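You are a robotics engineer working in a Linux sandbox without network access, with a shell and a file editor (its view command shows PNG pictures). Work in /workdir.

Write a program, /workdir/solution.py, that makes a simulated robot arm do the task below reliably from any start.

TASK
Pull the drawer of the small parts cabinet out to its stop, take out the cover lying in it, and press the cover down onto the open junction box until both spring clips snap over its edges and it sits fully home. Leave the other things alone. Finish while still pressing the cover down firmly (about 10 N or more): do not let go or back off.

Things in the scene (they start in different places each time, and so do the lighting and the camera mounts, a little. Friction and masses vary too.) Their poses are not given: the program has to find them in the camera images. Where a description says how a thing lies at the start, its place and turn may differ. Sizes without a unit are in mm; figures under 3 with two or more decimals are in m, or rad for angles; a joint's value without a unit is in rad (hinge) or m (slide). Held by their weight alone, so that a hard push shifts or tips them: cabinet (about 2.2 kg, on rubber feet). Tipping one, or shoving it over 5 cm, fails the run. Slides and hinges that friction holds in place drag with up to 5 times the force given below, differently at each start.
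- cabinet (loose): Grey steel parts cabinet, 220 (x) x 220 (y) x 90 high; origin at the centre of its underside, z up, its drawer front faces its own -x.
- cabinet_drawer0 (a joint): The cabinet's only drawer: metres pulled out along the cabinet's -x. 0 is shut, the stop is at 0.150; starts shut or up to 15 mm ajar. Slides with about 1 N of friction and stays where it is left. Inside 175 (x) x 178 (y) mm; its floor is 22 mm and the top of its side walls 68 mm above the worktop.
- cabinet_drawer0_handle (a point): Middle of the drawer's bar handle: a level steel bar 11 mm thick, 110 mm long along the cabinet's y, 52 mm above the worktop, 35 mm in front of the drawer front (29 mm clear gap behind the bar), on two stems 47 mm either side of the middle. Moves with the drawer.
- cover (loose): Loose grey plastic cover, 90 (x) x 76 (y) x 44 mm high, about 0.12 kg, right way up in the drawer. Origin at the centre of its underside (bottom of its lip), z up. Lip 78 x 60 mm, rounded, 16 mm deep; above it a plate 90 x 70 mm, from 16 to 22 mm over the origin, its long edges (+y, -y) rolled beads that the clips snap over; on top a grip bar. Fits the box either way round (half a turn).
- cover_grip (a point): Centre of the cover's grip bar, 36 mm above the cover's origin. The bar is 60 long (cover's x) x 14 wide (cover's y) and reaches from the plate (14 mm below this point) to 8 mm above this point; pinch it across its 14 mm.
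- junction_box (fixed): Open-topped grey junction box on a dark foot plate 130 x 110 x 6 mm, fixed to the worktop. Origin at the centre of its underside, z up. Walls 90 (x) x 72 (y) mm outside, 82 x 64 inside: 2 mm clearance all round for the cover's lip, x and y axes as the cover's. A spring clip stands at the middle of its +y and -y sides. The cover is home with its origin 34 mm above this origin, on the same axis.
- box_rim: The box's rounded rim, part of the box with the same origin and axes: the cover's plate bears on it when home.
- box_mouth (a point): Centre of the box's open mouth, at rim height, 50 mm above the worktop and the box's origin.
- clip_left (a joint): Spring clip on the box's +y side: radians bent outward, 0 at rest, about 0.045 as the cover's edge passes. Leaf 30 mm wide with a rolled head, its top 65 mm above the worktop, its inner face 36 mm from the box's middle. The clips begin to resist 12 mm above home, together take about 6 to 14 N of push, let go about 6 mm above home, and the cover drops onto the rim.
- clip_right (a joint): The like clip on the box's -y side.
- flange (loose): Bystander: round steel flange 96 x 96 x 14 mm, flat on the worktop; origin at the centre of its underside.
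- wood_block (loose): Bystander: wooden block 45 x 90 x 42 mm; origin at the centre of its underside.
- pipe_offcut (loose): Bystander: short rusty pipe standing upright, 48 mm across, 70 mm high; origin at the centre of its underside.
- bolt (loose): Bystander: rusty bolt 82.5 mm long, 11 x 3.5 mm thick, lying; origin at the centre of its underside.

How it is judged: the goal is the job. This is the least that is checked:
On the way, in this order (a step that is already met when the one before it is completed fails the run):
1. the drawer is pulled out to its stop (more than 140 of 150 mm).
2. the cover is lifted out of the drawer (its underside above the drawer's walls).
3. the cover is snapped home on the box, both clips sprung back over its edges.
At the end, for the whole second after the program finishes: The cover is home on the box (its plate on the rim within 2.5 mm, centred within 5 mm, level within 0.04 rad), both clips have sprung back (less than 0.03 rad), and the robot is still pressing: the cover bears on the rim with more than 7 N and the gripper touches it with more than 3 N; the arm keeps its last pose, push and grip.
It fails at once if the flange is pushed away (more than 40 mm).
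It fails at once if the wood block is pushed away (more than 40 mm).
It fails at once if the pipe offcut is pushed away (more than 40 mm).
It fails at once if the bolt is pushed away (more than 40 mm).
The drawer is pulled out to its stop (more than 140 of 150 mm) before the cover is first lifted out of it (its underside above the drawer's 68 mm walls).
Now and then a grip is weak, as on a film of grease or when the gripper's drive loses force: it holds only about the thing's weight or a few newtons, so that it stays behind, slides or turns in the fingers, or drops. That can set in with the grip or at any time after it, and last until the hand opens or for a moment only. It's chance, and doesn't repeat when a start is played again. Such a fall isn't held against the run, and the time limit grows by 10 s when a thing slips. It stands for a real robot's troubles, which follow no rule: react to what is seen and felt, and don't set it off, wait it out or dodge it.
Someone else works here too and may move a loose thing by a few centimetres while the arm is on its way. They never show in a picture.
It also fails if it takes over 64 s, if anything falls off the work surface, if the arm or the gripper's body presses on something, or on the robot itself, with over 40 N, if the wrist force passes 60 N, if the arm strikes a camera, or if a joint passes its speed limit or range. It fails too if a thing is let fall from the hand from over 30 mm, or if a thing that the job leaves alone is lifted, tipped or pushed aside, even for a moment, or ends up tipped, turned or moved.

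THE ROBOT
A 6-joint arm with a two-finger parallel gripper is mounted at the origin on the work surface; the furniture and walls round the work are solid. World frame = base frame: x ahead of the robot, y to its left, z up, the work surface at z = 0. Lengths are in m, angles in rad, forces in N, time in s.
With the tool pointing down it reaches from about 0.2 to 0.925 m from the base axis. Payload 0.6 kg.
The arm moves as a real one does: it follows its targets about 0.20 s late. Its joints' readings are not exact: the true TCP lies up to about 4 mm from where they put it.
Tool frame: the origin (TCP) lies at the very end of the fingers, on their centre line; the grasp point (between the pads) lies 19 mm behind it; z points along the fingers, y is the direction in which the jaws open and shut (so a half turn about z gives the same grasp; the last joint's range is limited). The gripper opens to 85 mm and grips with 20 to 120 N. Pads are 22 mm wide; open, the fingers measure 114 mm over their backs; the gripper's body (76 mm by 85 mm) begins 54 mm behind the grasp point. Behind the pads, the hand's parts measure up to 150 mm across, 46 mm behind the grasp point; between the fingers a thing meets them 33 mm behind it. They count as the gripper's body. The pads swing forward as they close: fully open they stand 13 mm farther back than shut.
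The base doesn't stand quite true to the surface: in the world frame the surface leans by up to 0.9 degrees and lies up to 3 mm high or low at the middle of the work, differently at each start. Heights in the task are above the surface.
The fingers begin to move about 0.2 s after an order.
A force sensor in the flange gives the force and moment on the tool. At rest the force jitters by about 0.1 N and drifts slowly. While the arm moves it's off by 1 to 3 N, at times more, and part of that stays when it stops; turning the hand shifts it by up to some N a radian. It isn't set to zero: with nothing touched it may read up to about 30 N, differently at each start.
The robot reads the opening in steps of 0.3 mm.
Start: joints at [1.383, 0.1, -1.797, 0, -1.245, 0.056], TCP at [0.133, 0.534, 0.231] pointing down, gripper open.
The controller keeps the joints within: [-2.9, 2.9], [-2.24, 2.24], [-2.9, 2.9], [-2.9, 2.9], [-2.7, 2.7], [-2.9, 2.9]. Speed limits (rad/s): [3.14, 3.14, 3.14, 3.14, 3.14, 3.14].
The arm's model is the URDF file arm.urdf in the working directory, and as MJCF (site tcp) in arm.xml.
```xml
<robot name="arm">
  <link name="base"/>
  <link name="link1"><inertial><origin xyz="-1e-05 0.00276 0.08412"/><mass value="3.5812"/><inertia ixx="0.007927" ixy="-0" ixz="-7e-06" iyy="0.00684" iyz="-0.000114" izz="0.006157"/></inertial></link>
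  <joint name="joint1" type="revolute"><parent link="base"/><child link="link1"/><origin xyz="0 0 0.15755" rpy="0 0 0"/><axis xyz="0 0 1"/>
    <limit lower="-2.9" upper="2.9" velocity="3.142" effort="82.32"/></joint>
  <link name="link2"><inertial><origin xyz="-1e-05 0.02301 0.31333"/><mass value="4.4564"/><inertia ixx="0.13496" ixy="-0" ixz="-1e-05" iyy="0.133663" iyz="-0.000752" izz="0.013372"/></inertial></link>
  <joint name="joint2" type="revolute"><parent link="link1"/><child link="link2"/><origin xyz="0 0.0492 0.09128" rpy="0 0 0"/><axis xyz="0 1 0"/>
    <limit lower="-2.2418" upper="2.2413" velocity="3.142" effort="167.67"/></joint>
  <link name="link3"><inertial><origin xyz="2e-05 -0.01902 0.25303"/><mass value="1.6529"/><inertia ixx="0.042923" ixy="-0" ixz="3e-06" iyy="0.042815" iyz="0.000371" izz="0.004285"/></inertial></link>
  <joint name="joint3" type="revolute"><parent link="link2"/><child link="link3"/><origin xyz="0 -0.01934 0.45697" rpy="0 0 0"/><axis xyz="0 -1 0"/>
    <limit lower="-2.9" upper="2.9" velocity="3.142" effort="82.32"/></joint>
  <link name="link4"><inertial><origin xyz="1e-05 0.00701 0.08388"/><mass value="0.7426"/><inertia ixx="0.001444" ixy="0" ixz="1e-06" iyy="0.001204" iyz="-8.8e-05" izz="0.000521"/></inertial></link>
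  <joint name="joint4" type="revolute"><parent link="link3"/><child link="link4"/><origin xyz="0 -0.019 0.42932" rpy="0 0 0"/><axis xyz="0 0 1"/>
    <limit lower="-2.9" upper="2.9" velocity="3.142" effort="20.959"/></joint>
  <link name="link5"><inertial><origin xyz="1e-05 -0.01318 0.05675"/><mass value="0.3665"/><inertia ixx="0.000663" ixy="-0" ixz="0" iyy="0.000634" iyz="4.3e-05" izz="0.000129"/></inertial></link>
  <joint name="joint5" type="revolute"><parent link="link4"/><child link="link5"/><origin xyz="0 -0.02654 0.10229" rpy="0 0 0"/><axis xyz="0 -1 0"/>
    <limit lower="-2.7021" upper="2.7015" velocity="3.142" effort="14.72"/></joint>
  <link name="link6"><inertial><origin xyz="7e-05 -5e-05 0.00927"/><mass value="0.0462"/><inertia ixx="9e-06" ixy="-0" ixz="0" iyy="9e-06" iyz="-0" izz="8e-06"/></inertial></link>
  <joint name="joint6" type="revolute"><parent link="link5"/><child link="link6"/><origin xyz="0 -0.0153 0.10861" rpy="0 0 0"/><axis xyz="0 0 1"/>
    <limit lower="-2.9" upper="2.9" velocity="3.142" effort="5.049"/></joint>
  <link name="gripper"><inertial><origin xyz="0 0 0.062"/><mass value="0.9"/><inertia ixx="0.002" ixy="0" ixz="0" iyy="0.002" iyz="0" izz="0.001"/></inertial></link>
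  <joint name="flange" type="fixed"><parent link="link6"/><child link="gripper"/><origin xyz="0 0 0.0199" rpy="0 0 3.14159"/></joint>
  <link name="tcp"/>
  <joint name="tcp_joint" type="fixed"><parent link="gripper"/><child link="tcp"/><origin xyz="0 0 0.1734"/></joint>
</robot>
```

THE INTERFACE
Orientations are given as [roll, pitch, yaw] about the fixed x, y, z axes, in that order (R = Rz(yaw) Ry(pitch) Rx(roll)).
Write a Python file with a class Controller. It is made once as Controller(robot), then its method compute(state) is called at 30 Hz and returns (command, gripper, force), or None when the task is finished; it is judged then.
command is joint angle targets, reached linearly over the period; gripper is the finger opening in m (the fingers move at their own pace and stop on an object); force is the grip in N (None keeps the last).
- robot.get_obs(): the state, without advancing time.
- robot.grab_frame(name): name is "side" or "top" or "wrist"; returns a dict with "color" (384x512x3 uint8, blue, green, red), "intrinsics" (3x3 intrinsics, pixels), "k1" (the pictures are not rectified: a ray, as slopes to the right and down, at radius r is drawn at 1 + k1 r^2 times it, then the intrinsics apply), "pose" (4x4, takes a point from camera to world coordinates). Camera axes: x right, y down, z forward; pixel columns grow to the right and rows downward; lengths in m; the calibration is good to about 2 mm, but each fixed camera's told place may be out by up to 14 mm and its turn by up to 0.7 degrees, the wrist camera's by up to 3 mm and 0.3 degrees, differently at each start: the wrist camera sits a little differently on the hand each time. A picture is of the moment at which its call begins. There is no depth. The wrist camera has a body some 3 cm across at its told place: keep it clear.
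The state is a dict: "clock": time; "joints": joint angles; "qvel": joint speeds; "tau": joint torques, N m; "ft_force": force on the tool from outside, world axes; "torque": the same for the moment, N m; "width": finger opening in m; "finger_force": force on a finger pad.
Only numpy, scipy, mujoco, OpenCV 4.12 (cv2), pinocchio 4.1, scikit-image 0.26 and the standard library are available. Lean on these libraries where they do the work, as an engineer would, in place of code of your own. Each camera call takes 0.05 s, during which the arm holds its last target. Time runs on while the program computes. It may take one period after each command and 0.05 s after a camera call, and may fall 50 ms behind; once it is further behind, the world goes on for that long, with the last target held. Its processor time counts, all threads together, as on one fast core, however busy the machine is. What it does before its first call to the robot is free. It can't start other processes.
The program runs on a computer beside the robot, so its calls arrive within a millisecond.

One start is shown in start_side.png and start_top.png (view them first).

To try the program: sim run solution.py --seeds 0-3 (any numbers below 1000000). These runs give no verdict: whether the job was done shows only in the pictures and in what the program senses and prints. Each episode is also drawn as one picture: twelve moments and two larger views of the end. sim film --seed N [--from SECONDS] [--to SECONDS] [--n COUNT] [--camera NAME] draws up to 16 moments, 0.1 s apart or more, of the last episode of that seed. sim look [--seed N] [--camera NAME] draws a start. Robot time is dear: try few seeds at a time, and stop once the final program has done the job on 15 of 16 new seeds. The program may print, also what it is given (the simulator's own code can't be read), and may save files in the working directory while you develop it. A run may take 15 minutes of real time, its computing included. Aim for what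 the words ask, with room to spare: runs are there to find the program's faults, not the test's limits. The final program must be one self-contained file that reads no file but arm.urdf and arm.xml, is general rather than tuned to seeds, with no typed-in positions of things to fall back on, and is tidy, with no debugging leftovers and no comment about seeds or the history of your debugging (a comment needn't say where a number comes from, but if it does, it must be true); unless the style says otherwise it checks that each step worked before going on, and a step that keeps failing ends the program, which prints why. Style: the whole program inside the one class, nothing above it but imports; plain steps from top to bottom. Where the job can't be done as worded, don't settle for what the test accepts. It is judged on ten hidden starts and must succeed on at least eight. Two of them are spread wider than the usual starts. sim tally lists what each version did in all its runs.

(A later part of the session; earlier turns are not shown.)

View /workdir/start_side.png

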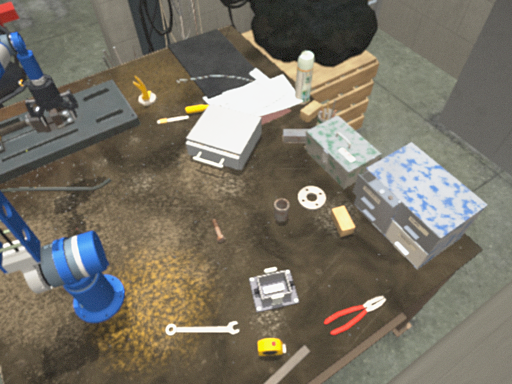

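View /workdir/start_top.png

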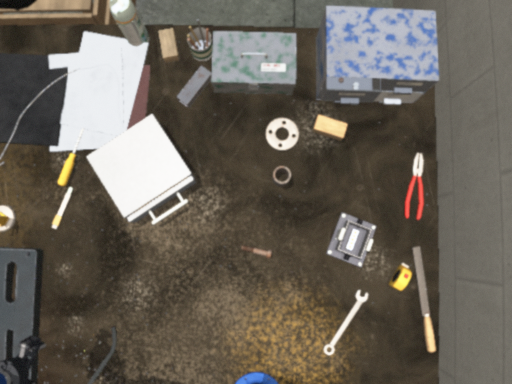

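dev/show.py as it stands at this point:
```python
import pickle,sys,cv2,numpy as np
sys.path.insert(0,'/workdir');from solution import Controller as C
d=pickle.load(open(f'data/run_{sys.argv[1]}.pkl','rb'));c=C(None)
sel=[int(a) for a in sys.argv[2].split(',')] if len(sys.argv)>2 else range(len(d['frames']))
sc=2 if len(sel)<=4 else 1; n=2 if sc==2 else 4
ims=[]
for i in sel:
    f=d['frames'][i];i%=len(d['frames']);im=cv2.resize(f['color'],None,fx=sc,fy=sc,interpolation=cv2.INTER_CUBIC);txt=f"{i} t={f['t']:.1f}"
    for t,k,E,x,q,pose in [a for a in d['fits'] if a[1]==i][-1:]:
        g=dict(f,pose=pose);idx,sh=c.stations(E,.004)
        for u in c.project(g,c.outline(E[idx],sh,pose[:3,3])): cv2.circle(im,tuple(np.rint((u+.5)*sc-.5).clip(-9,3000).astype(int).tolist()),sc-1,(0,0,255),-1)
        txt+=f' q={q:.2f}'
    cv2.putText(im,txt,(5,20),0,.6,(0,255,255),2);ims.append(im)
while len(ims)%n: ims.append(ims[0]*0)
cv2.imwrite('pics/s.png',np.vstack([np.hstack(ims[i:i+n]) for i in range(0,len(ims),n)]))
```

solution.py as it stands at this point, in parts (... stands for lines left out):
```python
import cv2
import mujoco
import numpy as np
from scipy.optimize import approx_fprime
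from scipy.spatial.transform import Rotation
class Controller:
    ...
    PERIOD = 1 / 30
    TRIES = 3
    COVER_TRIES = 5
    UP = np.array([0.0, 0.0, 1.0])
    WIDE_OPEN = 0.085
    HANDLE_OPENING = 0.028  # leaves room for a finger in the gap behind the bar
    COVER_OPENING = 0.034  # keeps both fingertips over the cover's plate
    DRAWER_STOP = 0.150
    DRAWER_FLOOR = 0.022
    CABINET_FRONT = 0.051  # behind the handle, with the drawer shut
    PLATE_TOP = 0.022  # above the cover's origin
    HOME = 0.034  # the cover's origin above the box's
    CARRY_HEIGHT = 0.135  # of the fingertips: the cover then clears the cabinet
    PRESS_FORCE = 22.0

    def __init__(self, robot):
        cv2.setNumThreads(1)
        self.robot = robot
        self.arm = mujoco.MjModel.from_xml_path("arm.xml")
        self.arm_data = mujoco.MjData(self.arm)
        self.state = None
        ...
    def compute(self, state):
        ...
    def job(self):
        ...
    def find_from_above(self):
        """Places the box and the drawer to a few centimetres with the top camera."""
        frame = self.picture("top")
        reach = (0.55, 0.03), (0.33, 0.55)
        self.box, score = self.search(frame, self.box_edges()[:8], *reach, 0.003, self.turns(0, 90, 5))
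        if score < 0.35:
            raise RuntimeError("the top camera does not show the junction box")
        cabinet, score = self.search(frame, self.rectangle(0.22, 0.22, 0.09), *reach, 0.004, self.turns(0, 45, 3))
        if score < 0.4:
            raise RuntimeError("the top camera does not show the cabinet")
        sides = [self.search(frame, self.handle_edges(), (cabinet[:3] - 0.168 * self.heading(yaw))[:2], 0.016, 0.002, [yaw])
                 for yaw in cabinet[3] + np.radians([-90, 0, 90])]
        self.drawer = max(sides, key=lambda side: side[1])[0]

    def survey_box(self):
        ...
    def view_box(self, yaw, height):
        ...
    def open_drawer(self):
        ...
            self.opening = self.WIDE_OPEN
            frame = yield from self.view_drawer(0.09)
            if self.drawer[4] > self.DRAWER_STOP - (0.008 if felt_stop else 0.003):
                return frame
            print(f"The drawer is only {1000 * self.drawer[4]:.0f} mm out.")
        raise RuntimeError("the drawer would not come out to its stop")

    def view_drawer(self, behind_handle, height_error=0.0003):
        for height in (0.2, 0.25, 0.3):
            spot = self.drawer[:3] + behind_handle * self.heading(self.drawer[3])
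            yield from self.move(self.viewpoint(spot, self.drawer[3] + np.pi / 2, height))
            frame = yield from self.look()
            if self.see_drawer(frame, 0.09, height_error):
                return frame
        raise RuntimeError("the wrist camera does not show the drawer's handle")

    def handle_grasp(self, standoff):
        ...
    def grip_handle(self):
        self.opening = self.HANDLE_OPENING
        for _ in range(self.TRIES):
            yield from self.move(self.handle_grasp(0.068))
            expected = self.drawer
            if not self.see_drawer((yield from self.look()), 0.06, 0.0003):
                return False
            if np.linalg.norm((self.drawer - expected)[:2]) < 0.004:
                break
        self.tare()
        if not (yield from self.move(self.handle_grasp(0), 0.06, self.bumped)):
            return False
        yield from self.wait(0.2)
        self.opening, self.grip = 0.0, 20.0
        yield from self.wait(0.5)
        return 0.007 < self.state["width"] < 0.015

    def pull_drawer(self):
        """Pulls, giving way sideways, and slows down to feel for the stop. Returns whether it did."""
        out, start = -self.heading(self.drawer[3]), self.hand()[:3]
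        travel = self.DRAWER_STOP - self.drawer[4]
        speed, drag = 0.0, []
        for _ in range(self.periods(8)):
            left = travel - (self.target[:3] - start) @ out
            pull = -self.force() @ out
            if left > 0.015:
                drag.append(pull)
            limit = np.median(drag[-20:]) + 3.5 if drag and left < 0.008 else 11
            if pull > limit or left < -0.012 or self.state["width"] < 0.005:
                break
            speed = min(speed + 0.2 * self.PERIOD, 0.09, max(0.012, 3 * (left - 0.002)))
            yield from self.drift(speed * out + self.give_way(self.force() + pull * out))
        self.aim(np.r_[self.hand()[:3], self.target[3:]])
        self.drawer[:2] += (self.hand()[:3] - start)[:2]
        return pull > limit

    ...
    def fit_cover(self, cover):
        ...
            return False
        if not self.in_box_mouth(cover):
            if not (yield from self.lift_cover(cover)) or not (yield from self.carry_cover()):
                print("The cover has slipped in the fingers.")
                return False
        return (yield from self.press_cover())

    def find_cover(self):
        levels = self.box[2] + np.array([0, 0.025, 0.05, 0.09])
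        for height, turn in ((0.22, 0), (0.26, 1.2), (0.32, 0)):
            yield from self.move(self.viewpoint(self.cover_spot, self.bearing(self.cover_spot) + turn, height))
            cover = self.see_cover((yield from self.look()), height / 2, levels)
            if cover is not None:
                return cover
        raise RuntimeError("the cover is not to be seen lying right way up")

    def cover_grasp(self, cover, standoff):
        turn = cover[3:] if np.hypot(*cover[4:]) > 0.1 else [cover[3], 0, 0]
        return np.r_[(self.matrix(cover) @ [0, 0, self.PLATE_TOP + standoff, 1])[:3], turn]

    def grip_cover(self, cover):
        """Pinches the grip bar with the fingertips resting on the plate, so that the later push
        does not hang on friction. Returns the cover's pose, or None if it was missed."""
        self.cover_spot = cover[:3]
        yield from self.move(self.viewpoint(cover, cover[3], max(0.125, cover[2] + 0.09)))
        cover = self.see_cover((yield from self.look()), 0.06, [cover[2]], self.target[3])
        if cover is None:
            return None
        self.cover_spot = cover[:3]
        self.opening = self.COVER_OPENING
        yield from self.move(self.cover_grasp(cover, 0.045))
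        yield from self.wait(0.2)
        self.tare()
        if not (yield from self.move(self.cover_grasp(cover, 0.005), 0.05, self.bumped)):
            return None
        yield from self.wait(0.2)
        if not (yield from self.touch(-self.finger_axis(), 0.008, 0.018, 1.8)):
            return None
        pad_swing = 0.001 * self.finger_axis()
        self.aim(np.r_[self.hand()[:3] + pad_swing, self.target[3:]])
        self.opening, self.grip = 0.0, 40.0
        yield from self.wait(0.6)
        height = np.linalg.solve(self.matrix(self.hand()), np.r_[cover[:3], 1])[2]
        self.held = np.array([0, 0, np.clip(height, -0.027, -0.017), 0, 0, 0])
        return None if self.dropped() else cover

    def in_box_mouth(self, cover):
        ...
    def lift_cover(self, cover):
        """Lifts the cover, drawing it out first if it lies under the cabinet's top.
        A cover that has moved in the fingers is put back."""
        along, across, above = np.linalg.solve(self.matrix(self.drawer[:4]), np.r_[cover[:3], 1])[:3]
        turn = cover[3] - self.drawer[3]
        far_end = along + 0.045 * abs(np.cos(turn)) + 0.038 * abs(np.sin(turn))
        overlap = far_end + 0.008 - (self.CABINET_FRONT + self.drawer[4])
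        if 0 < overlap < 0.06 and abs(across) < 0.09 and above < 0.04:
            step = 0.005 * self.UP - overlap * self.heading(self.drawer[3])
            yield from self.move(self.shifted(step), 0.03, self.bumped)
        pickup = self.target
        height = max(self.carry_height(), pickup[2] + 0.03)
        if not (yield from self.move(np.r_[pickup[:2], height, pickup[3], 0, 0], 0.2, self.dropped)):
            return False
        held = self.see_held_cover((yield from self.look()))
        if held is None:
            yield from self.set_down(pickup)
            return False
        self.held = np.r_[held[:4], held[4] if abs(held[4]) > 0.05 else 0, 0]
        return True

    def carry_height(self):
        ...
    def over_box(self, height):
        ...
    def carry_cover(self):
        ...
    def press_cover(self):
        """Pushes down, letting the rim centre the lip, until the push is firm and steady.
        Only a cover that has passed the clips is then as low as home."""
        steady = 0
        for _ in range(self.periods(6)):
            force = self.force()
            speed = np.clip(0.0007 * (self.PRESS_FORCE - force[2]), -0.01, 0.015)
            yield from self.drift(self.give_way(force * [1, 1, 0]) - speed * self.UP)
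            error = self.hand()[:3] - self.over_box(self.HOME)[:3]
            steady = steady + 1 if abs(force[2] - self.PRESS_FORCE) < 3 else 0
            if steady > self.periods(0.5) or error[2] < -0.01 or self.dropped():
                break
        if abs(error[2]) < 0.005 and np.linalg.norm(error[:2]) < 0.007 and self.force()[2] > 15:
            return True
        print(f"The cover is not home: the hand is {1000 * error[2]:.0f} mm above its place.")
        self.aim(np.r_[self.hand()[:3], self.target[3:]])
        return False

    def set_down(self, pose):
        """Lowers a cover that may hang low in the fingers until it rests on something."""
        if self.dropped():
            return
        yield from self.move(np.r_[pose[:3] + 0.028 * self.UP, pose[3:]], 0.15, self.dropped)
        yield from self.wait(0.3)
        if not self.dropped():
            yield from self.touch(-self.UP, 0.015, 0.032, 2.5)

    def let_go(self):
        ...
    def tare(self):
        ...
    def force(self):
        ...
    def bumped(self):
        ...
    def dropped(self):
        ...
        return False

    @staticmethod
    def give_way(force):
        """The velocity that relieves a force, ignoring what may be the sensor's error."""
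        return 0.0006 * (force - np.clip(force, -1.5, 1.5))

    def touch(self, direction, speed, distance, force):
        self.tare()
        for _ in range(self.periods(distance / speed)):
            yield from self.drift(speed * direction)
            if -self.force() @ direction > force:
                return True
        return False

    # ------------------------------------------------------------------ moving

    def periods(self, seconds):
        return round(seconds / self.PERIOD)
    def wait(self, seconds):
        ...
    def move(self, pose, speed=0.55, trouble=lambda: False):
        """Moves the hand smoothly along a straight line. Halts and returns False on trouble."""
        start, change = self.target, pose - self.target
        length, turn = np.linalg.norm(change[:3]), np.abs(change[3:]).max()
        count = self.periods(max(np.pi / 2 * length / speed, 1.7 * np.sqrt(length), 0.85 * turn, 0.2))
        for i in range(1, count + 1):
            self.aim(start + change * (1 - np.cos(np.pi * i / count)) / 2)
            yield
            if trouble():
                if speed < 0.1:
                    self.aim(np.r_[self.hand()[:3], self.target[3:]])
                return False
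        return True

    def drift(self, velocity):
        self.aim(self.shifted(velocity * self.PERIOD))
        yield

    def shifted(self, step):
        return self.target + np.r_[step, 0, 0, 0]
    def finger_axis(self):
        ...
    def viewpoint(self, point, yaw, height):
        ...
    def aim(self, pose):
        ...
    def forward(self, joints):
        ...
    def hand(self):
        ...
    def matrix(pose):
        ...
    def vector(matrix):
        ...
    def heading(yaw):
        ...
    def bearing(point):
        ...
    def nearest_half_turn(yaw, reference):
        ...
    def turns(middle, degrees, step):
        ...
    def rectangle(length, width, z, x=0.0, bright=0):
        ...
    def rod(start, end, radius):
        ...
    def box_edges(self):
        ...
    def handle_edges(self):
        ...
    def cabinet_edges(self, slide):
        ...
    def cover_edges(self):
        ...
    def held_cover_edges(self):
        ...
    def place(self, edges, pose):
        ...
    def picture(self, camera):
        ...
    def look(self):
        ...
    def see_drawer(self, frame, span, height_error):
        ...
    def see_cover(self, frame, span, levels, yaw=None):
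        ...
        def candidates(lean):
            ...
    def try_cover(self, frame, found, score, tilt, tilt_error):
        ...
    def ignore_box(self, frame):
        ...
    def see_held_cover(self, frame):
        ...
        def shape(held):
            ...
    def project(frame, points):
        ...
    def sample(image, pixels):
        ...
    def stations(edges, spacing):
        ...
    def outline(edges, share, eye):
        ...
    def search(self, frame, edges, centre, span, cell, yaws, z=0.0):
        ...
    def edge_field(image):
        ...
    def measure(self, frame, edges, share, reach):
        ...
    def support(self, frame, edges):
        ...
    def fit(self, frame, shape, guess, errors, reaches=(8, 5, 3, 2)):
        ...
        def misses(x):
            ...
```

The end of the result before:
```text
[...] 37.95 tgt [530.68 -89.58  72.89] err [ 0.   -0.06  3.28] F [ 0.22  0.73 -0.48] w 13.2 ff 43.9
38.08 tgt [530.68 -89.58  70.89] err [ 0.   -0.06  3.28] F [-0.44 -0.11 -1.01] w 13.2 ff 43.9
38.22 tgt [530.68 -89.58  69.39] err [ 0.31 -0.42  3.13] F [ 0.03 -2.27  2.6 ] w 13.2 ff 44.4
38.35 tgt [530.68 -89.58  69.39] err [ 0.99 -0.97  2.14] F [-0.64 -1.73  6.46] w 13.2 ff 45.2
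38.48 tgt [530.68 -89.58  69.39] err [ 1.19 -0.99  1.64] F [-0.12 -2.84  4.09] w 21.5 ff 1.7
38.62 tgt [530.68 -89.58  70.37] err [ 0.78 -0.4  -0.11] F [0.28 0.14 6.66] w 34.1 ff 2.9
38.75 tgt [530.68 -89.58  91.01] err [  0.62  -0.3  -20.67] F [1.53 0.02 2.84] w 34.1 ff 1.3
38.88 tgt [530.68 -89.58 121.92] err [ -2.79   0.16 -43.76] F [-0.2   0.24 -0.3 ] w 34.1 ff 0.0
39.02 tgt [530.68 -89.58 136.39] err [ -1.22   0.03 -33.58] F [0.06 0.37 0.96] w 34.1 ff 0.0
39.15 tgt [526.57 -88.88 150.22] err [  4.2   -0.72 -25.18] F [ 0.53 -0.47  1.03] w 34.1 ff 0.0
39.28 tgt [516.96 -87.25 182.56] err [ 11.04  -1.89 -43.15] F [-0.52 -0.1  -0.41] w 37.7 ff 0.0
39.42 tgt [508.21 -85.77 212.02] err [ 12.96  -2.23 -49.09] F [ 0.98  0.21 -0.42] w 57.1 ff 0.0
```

```bash
cd /workdir; cat > dev/t8.py <<'E'
import pickle,sys,numpy as np,cv2
sys.path.insert(0,'.');from solution import Controller as C
np.set_printoptions(precision=4,suppress=True,linewidth=200)
c=C(None)
for k,I in((1506,(5,8)),(69238,(5,8)),(13025,(5,8,9))):
    d=pickle.load(open(f'data/run_{k}.pkl','rb'));g=[a[3] for a in d['fits'] if len(a[3])==5][-1]
    for i in I:
        f=d['frames'][i];f['smooth']=cv2.GaussianBlur(f['color'].astype('f4'),(0,0),.6);c.drawer=g.copy();print(k,i,c.see_drawer(f,.03,.0003),c.drawer)
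E
python3 dev/t8.py; python3 dev/show.py 1506 5,6,8,9
```

View /workdir/pics/s.png

```text
1506 5 True [ 0.3984  0.2449  0.0002 -0.3864  0.1514]
1506 8 True [ 0.3978  0.2453  0.0003 -0.3864  0.1517]
69238 5 True [ 0.3898  0.3467  0.0008 -0.4077  0.1509]
69238 8 True [ 0.3891  0.3471  0.0009 -0.4072  0.1513]
13025 5 True [ 0.3994  0.2059 -0.0016 -0.1026  0.1463]
13025 8 True [ 0.3999  0.2054 -0.0016 -0.1035  0.1461]
13025 9 True [ 0.3995  0.2059 -0.0016 -0.1045  0.1465]
```

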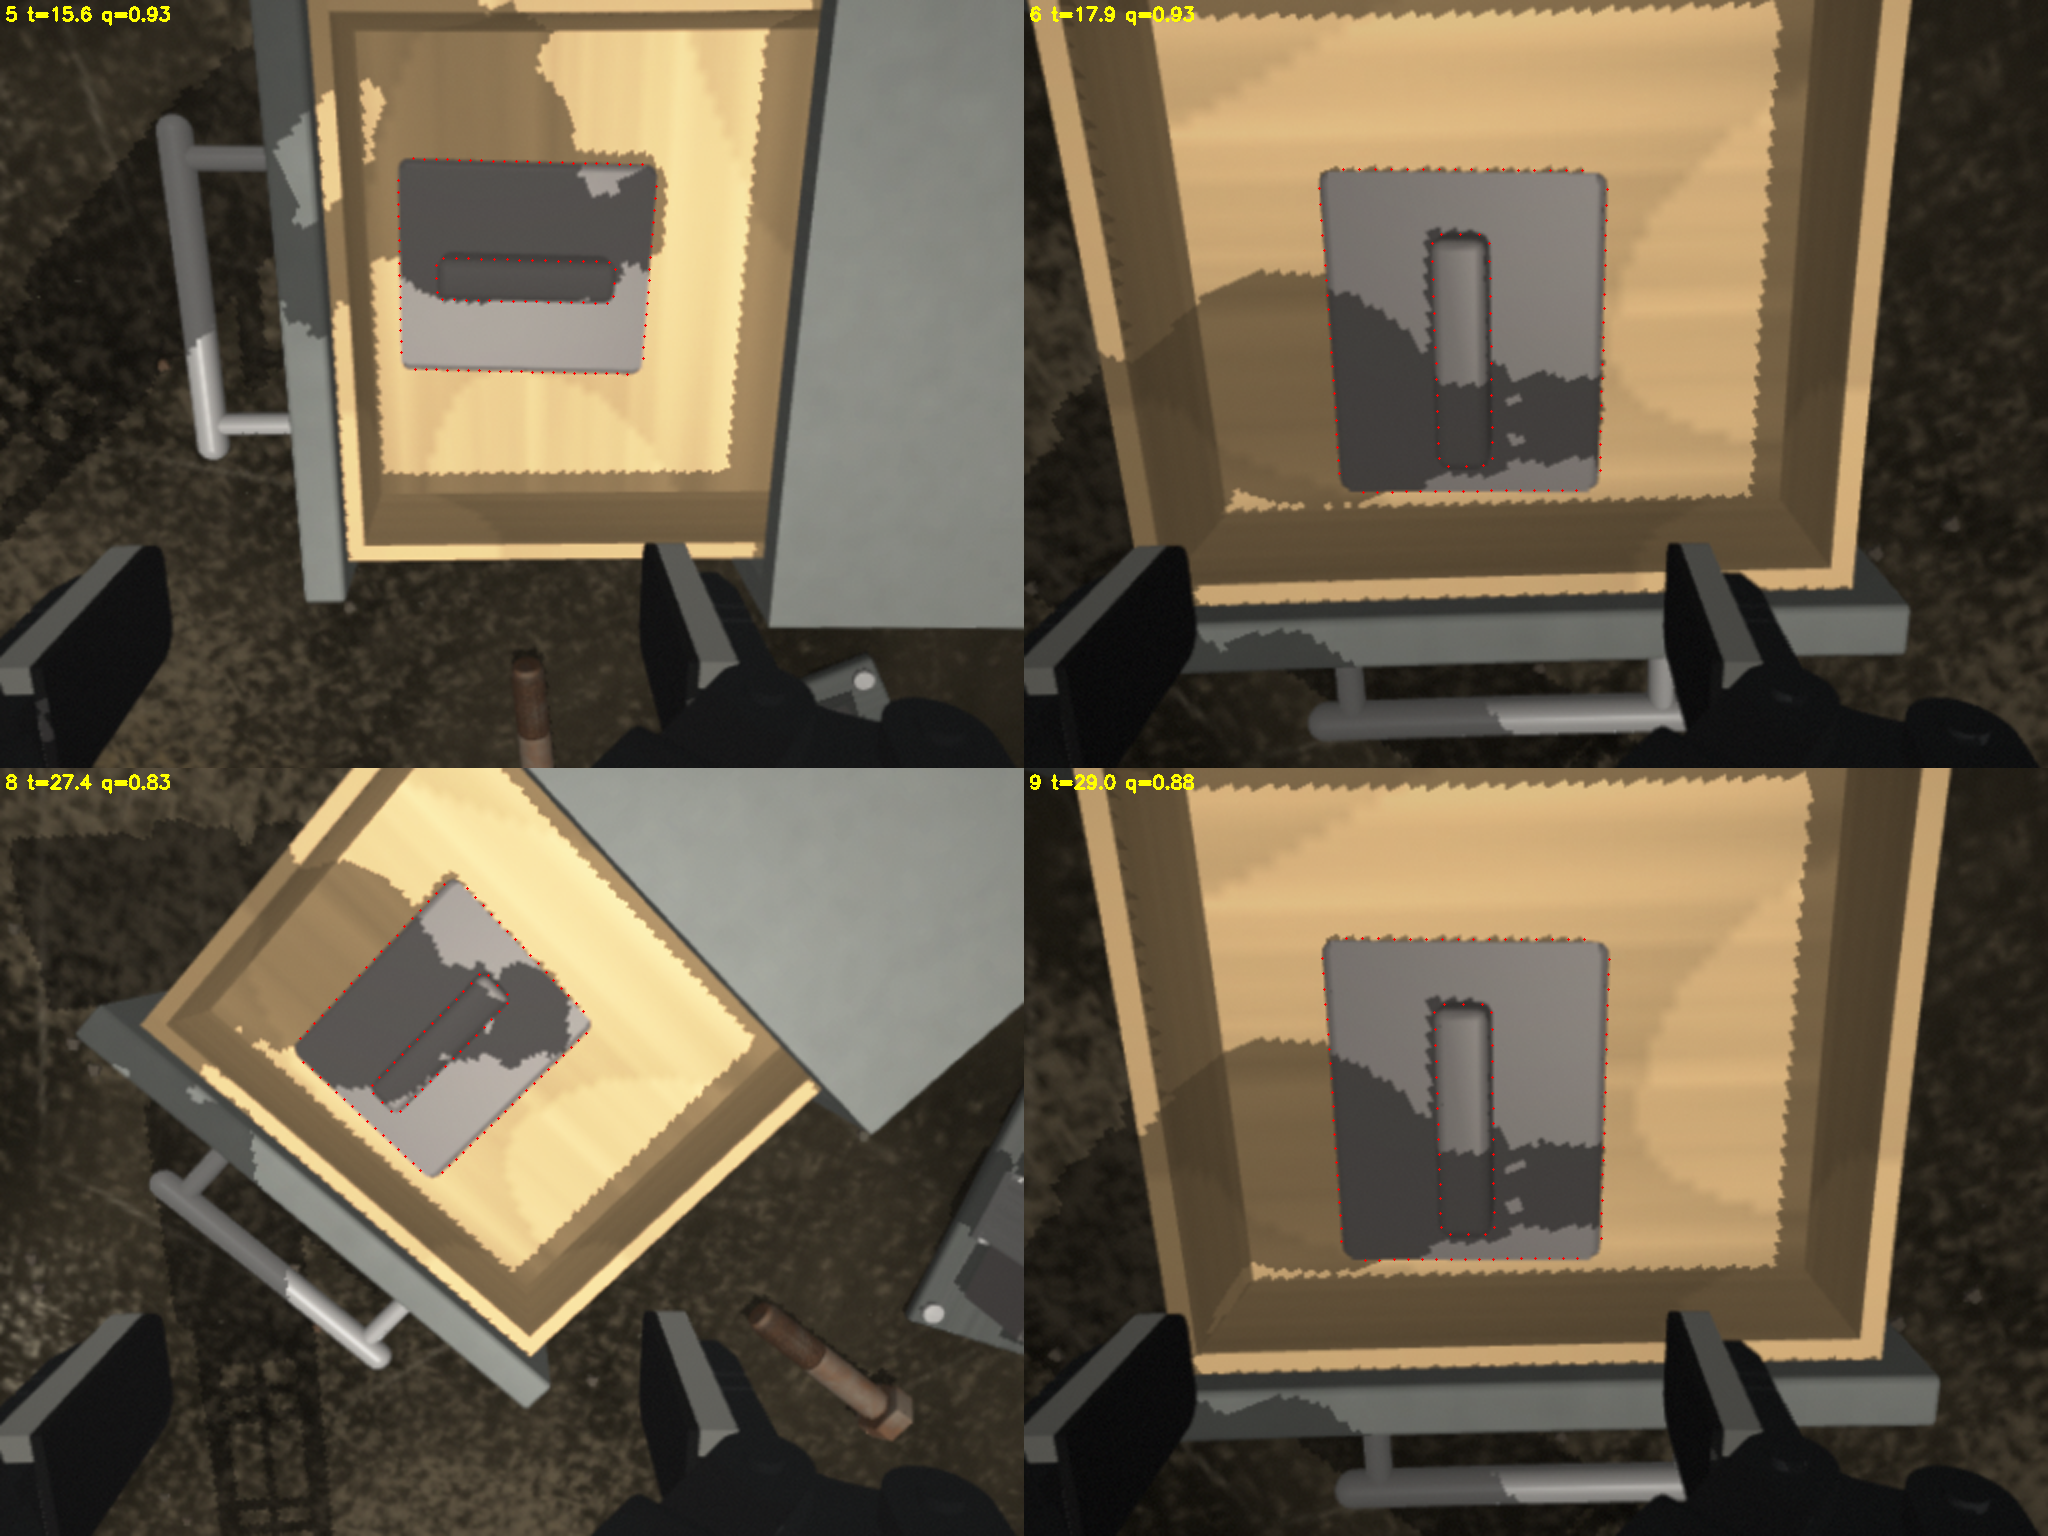

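```bash
cd /workdir; python3 - <<'E'
t=open('solution.py').read()
def R(a,b):
    global t
    assert t.count(a)==1,a
    t=t.replace(a,b)
R('''    def touch(self, direction, speed, distance, force):
        self.tare()
        for _ in range(self.periods(distance / speed)):
            yield from self.drift(speed * direction)
            if -self.force() @ direction > force:
                return True
''','''    def touch(self, direction, distance):
        """Creeps on until it feels contact, then eases off by what the pads swing forward in closing."""
        self.tare()
        for _ in range(self.periods(distance / self.CREEP)):
            yield from self.drift(self.CREEP * direction)
            if -self.force() @ direction > 1.8:
                self.halt(-0.0014 * direction)
                return True
''')
R('''-self.finger_axis(), 0.008, 0.018, 1.8)):
            return None
        pad_swing = 0.001 * self.finger_axis()
        self.aim(np.r_[self.hand()[:3] + pad_swing, self.target[3:]])
''','''-self.finger_axis(), 0.018)):
            return None
''')
R("self.touch(-self.UP, 0.015, 0.032, 2.5)","self.touch(-self.UP, 0.026)")
R("pose[:3] + 0.028 * self.UP","pose[:3] + 0.022 * self.UP")
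R("    PRESS_FORCE = 22.0\n","    CREEP = 0.008  # speed when feeling for a surface\n    PRESS_FORCE = 22.0\n")
R('''                if speed < 0.1:
                    self.aim(np.r_[self.hand()[:3], self.target[3:]])
''','''                if speed < 0.1:  # at speed the target leads too far to be taken back in one period
                    self.halt()
''')
t=t.replace("self.aim(np.r_[self.hand()[:3], self.target[3:]])","self.halt()")
R('''    def drift(self''','''    def halt(self, step=0.0):
        """Takes the target back to where the lagging hand is, plus a step."""
        self.aim(np.r_[self.hand()[:3] + step, self.target[3:]])

    def drift(self''')
R("self.handle_grasp(0), 0.06,","self.handle_grasp(0), 0.045,")
R("self.cover_grasp(cover, 0.005), 0.05,","self.cover_grasp(cover, 0.005), 0.04,")
R('''        self.held = np.r_[held[:4], held[4] if abs(held[4]) > 0.05 else 0, 0]
''','''        pitch = held[4] if abs(held[4]) > 0.05 else 0  # anything less is within the picture's error
        self.held = np.r_[held[:4], pitch, 0]
''')
R('''        reach = (0.55, 0.03), (0.33, 0.55)
''','''        work_area = (0.55, 0.03), (0.33, 0.55)  # middle and half size of the region searched
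''')
t=t.replace("*reach, 0.00","*work_area, 0.00")
R('''        sides = [self.search(frame, self.handle_edges(), (cabinet[:3] - 0.168 * self.heading(yaw))[:2], 0.016, 0.002, [yaw])
                 for yaw in cabinet[3] + np.radians([-90, 0, 90])]
''','''        sides = []
        for yaw in cabinet[3] + np.radians([-90, 0, 90]):
            handle = cabinet[:3] - 0.168 * self.heading(yaw)
            sides.append(self.search(frame, self.handle_edges(), handle[:2], 0.016, 0.002, [yaw]))
''')
R('''    def cover_grasp(self, cover, standoff):
''','''    def cover_grasp(self, cover, standoff):
        """The fingertips this far off the plate, tilted only for a cover that clearly leans."""
''')
R('''    def find_cover(self):
''','''    def find_cover(self):
        """Looks for the cover round its last spot: on the worktop, in the drawer, on the box or cabinet."""
''')
R('''    def view_drawer(self, behind_handle, height_error=0.0003):
''','''    def view_drawer(self, behind_handle, height_error=0.0003):
        """Measures the drawer from above, going higher until it shows. Returns the picture."""
''')
open('solution.py','w').write(t)
E
awk 'length>125' solution.py; sed -n 60,330p solution.py; sim run solution.py --seeds 100-107
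```

```text
            return None
        return self.command, self.opening, self.grip

    # ------------------------------------------------------------------ the job

    def job(self):
        self.command = np.array(self.state["joints"])
        self.target = self.hand()
        self.find_from_above()
        yield from self.survey_box()
        frame = yield from self.open_drawer()
        self.cover_spot = self.drawer[:3] + 0.125 * self.heading(self.drawer[3])
        cover = self.see_cover(frame, 0.08, [self.drawer[2] + self.DRAWER_FLOOR])
        for _ in range(self.COVER_TRIES):
            if cover is None:
                cover = yield from self.find_cover()
            if (yield from self.fit_cover(cover)):
                print(f"The cover is home and pressed down with {self.force()[2]:.0f} N.")
                return
            yield from self.let_go()
            cover = None
        raise RuntimeError("the cover could not be picked up and pressed home")

    def find_from_above(self):
        """Places the box and the drawer to a few centimetres with the top camera."""
        frame = self.picture("top")
        work_area = (0.55, 0.03), (0.33, 0.55)  # middle and half size of the region searched
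        self.box, score = self.search(frame, self.box_edges()[:8], *work_area, 0.003, self.turns(0, 90, 5))
        if score < 0.35:
            raise RuntimeError("the top camera does not show the junction box")
        cabinet, score = self.search(frame, self.rectangle(0.22, 0.22, 0.09), *work_area, 0.004, self.turns(0, 45, 3))
        if score < 0.4:
            raise RuntimeError("the top camera does not show the cabinet")
        sides = []
        for yaw in cabinet[3] + np.radians([-90, 0, 90]):
            handle = cabinet[:3] - 0.168 * self.heading(yaw)
            sides.append(self.search(frame, self.handle_edges(), handle[:2], 0.016, 0.002, [yaw]))
        self.drawer = max(sides, key=lambda side: side[1])[0]

    def survey_box(self):
        """Measures the box with the wrist camera. A second view, a quarter turn round, shows
        how far that camera sits from its told place on the hand."""
        bearing = self.bearing(self.box)
        yaw = self.box[3] = self.nearest_half_turn(self.box[3], bearing)
        second_yaw = yaw + (np.pi / 2 if yaw - bearing < 1.05 else -np.pi / 2)
        for height in (0.15, 0.19, 0.23):
            first, first_hand = yield from self.view_box(yaw, height)
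            second, second_hand = yield from self.view_box(second_yaw, height)
            if first is None or second is None:
                continue
            shift = np.linalg.solve(first_hand - second_hand, (second - first)[:2])
            if np.linalg.norm(shift) < 0.008:
                self.camera_shift[:2] = shift
                self.box = (first + second + np.r_[(first_hand + second_hand) @ shift, 0, 0]) / 2
                return
        raise RuntimeError("the wrist camera could not measure the junction box")

    def view_box(self, yaw, height):
        yield from self.move(self.viewpoint(self.box, yaw, height))
        frame = yield from self.look()
        edges = self.box_edges()
        box, score = self.search(frame, edges, self.box[:2], 0.06, 0.0015, self.turns(self.box[3], 9, 1.5))
        box, quality = self.fit(frame, lambda x: self.place(edges, x), box, [0.01, 0.01, 0.01, 0.1])
        if score < 0.2 or quality < 0.45:
            return None, None
        self.box = box
        return box, frame["hand"][:2, :2]

    # ------------------------------------------------------------------ the drawer

    def open_drawer(self):
        """Pulls the drawer out and returns the picture that shows it at its stop."""
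        yield from self.view_drawer(0.0, height_error=0.003)
        for _ in range(self.TRIES):
            felt_stop = (yield from self.grip_handle()) and (yield from self.pull_drawer())
            self.opening = self.HANDLE_OPENING
            yield from self.wait(0.4)
            yield from self.move(self.shifted((self.drawer[2] + 0.11 - self.target[2]) * self.finger_axis()))
            self.opening = self.WIDE_OPEN
            frame = yield from self.view_drawer(0.09)
            if self.drawer[4] > self.DRAWER_STOP - (0.008 if felt_stop else 0.003):
                return frame
            print(f"The drawer is only {1000 * self.drawer[4]:.0f} mm out.")
        raise RuntimeError("the drawer would not come out to its stop")

    def view_drawer(self, behind_handle, height_error=0.0003):
        """Measures the drawer from above, going higher until it shows. Returns the picture."""
        for height in (0.2, 0.25, 0.3):
            spot = self.drawer[:3] + behind_handle * self.heading(self.drawer[3])
            yield from self.move(self.viewpoint(spot, self.drawer[3] + np.pi / 2, height))
            frame = yield from self.look()
            if self.see_drawer(frame, 0.09, height_error):
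                return frame
        raise RuntimeError("the wrist camera does not show the drawer's handle")

    def handle_grasp(self, standoff):
        """The hand leans away from the cabinet so that its knuckles clear the drawer's front."""
        turn = [self.drawer[3] + np.pi / 2, 0, -0.2]
        axis = self.matrix(np.r_[0, 0, 0, turn])[:3, 2]
        bar = self.drawer[:3] + 0.052 * self.UP - 0.001 * self.heading(self.drawer[3])
        return np.r_[bar + (standoff - 0.012) * axis, turn]

    def grip_handle(self):
        self.opening = self.HANDLE_OPENING
        for _ in range(self.TRIES):
            yield from self.move(self.handle_grasp(0.068))
            expected = self.drawer
            if not self.see_drawer((yield from self.look()), 0.06, 0.0003):
                return False
            if np.linalg.norm((self.drawer - expected)[:2]) < 0.004:
                break
        self.tare()
        if not (yield from self.move(self.handle_grasp(0), 0.045, self.bumped)):
            return False
        yield from self.wait(0.2)
        self.opening, self.grip = 0.0, 20.0
        yield from self.wait(0.5)
        return 0.007 < self.state["width"] < 0.015

    def pull_drawer(self):
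        """Pulls, giving way sideways, and slows down to feel for the stop. Returns whether it did."""
        out, start = -self.heading(self.drawer[3]), self.hand()[:3]
        travel = self.DRAWER_STOP - self.drawer[4]
        speed, drag = 0.0, []
        for _ in range(self.periods(8)):
            left = travel - (self.target[:3] - start) @ out
            pull = -self.force() @ out
            if left > 0.015:
                drag.append(pull)
            limit = np.median(drag[-20:]) + 3.5 if drag and left < 0.008 else 11
            if pull > limit or left < -0.012 or self.state["width"] < 0.005:
                break
            speed = min(speed + 0.2 * self.PERIOD, 0.09, max(0.012, 3 * (left - 0.002)))
            yield from self.drift(speed * out + self.give_way(self.force() + pull * out))
        self.halt()
        self.drawer[:2] += (self.hand()[:3] - start)[:2]
        return pull > limit

    # ------------------------------------------------------------------ the cover

    def fit_cover(self, cover):
        """One attempt, from the cover lying somewhere to the cover pressed home."""
        cover = yield from self.grip_cover(cover)
        if cover is None:
            print("The cover was not gripped.")
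            return False
        if not self.in_box_mouth(cover):
            if not (yield from self.lift_cover(cover)) or not (yield from self.carry_cover()):
                print("The cover has slipped in the fingers.")
                return False
        return (yield from self.press_cover())

    def find_cover(self):
        """Looks for the cover round its last spot: on the worktop, in the drawer, on the box or cabinet."""
        levels = self.box[2] + np.array([0, 0.025, 0.05, 0.09])
        for height, turn in ((0.22, 0), (0.26, 1.2), (0.32, 0)):
            yield from self.move(self.viewpoint(self.cover_spot, self.bearing(self.cover_spot) + turn, height))
            cover = self.see_cover((yield from self.look()), height / 2, levels)
            if cover is not None:
                return cover
        raise RuntimeError("the cover is not to be seen lying right way up")

    def cover_grasp(self, cover, standoff):
        """The fingertips this far off the plate, tilted only for a cover that clearly leans."""
        turn = cover[3:] if np.hypot(*cover[4:]) > 0.1 else [cover[3], 0, 0]
        return np.r_[(self.matrix(cover) @ [0, 0, self.PLATE_TOP + standoff, 1])[:3], turn]

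    def grip_cover(self, cover):
        """Pinches the grip bar with the fingertips resting on the plate, so that the later push
        does not hang on friction. Returns the cover's pose, or None if it was missed."""
        self.cover_spot = cover[:3]
        yield from self.move(self.viewpoint(cover, cover[3], max(0.125, cover[2] + 0.09)))
        cover = self.see_cover((yield from self.look()), 0.06, [cover[2]], self.target[3])
        if cover is None:
            return None
        self.cover_spot = cover[:3]
        self.opening = self.COVER_OPENING
        yield from self.move(self.cover_grasp(cover, 0.045))
        yield from self.wait(0.2)
        self.tare()
        if not (yield from self.move(self.cover_grasp(cover, 0.005), 0.04, self.bumped)):
            return None
        yield from self.wait(0.2)
        if not (yield from self.touch(-self.finger_axis(), 0.018)):
            return None
        self.opening, self.grip = 0.0, 40.0
        yield from self.wait(0.6)
        height = np.linalg.solve(self.matrix(self.hand()), np.r_[cover[:3], 1])[2]
        self.held = np.array([0, 0, np.clip(height, -0.027, -0.017), 0, 0, 0])
        return None if self.dropped() else cover

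    def in_box_mouth(self, cover):
        offset = cover[:3] - self.box[:3]
        askew = self.nearest_half_turn(cover[3] - self.box[3], 0)
        return np.linalg.norm(offset[:2]) < 0.004 and offset[2] < 0.055 and np.abs([askew, *cover[4:]]).max() < 0.1

    def lift_cover(self, cover):
        """Lifts the cover, drawing it out first if it lies under the cabinet's top.
        A cover that has moved in the fingers is put back."""
        along, across, above = np.linalg.solve(self.matrix(self.drawer[:4]), np.r_[cover[:3], 1])[:3]
        turn = cover[3] - self.drawer[3]
        far_end = along + 0.045 * abs(np.cos(turn)) + 0.038 * abs(np.sin(turn))
        overlap = far_end + 0.008 - (self.CABINET_FRONT + self.drawer[4])
        if 0 < overlap < 0.06 and abs(across) < 0.09 and above < 0.04:
            step = 0.005 * self.UP - overlap * self.heading(self.drawer[3])
            yield from self.move(self.shifted(step), 0.03, self.bumped)
        pickup = self.target
        height = max(self.carry_height(), pickup[2] + 0.03)
        if not (yield from self.move(np.r_[pickup[:2], height, pickup[3], 0, 0], 0.2, self.dropped)):
            return False
        held = self.see_held_cover((yield from self.look()))
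        if held is None:
            yield from self.set_down(pickup)
            return False
        pitch = held[4] if abs(held[4]) > 0.05 else 0  # anything less is within the picture's error
        self.held = np.r_[held[:4], pitch, 0]
        return True

    def carry_height(self):
        return max(self.drawer[2], self.box[2]) + self.CARRY_HEIGHT

    def over_box(self, height):
        """The hand's pose that puts the cover's origin at this height on the box's axis."""
        yaw = self.nearest_half_turn(self.box[3], self.target[3])
        cover = self.matrix(np.r_[self.box[:3] + height * self.UP, yaw])
        hand = self.vector(cover @ np.linalg.inv(self.matrix(self.held)))
        hand[3] = self.nearest_half_turn(hand[3], yaw)
        return hand

    def carry_cover(self):
        """Brings the cover to just above the rim. One that has moved in the fingers on the way
        is set down on the box, to be gripped afresh."""
        above = self.over_box(0.085)
        above[3] = self.nearest_half_turn(above[3], self.bearing(self.box))
        for pose in (np.r_[above[:2], self.target[2], above[3:]], above):
            if not (yield from self.move(pose, 0.35, self.dropped)):
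                return False
        held = self.see_held_cover((yield from self.look()))
        if held is None or abs(held[4] - self.held[4]) > 0.07:
            yield from self.set_down(self.over_box(0.046))
            return False
        self.tare()
        yield from self.move(self.over_box(0.055), 0.06, self.bumped)
        return not self.dropped()

    def press_cover(self):
        """Pushes down, letting the rim centre the lip, until the push is firm and steady.
        Only a cover that has passed the clips is then as low as home."""
        steady = 0
        for _ in range(self.periods(6)):
            force = self.force()
            speed = np.clip(0.0007 * (self.PRESS_FORCE - force[2]), -0.01, 0.015)
            yield from self.drift(self.give_way(force * [1, 1, 0]) - speed * self.UP)
            error = self.hand()[:3] - self.over_box(self.HOME)[:3]
            steady = steady + 1 if abs(force[2] - self.PRESS_FORCE) < 3 else 0
            if steady > self.periods(0.5) or error[2] < -0.01 or self.dropped():
                break
        if abs(error[2]) < 0.005 and np.linalg.norm(error[:2]) < 0.007 and self.force()[2] > 15:
            return True
        print(f"The cover is not home: the hand is {1000 * error[2]:.0f} mm above its place.")
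        self.halt()
        return False

    def set_down(self, pose):
        """Lowers a cover that may hang low in the fingers until it rests on something."""
        if self.dropped():
            return
        yield from self.move(np.r_[pose[:3] + 0.022 * self.UP, pose[3:]], 0.15, self.dropped)
        yield from self.wait(0.3)
        if not self.dropped():
            yield from self.touch(-self.UP, 0.026)
seed 100: ran (31.6 s, 1.92 s of it while the program computed)
  peaks (forces smoothed over 0.04 s; joint_speed as a share of its limit): {'wrist_N': 24.62, 'joint_speed': 0.53}
  printed:
    The cover is home and pressed down with 24 N.
seed 101: ran (38.26 s, 2.89 s of it while the program computed)
  peaks (forces smoothed over 0.04 s; joint_speed as a share of its limit): {'wrist_N': 9.28, 'joint_speed': 0.54}
  printed:
    The drawer is only 146 mm out.
    The drawer is only 145 mm out.
    The drawer is only 145 mm out.
    Giving up: the drawer would not come out to its stop
seed 102: ran (39.33 s, 2.31 s of it while the program computed)
  peaks (forces smoothed over 0.04 s; joint_speed as a share of its limit): {'wrist_N': 24.02, 'joint_speed': 0.55}
  printed:
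    The cover has slipped in the fingers.
    The cover is home and pressed down with 23 N.
seed 103: ran (29.47 s, 1.92 s of it while the program computed)
  peaks (forces smoothed over 0.04 s; joint_speed as a share of its limit): {'wrist_N': 24.93, 'joint_speed': 0.57}
  printed:
    The cover is home and pressed down with 23 N.
seed 104: ran (32.88 s, 1.9 s of it while the program computed)
  peaks (forces smoothed over 0.04 s; joint_speed as a share of its limit): {'wrist_N': 24.18, 'joint_speed': 0.55}
  printed:
    The cover is home and pressed down with 24 N.
seed 105: ran (31.27 s, 1.88 s of it while the program computed)
  peaks (forces smoothed over 0.04 s; joint_speed as a share of its limit): {'wrist_N': 23.56, 'joint_speed': 0.56}
  printed:
    The cover is home and pressed down with 24 N.
seed 106: ran (31.83 s, 1.85 s of it while the program computed)
  peaks (forces smoothed over 0.04 s; joint_speed as a share of its limit): {'wrist_N': 23.6, 'joint_speed': 0.54}
  printed:
    The cover is home and pressed down with 24 N.
seed 107: ran (31.66 s, 1.94 s of it while the program computed)
  peaks (forces smoothed over 0.04 s; joint_speed as a share of its limit): {'wrist_N': 23.82, 'joint_speed': 0.56}
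  printed:
    The cover is home and pressed down with 22 N.
seed 100 drawn, picture: /workdir/pics/film_50_100.png
seed 101 drawn, picture: /workdir/pics/film_50_101.png
seed 102 drawn, picture: /workdir/pics/film_50_102.png
seed 103 drawn, picture: /workdir/pics/film_50_103.png
seed 104 drawn, picture: /workdir/pics/film_50_104.png
seed 105 drawn, picture: /workdir/pics/film_50_105.png
seed 106 drawn, picture: /workdir/pics/film_50_106.png
seed 107 drawn, picture: /workdir/pics/film_50_107.png
8 run
```

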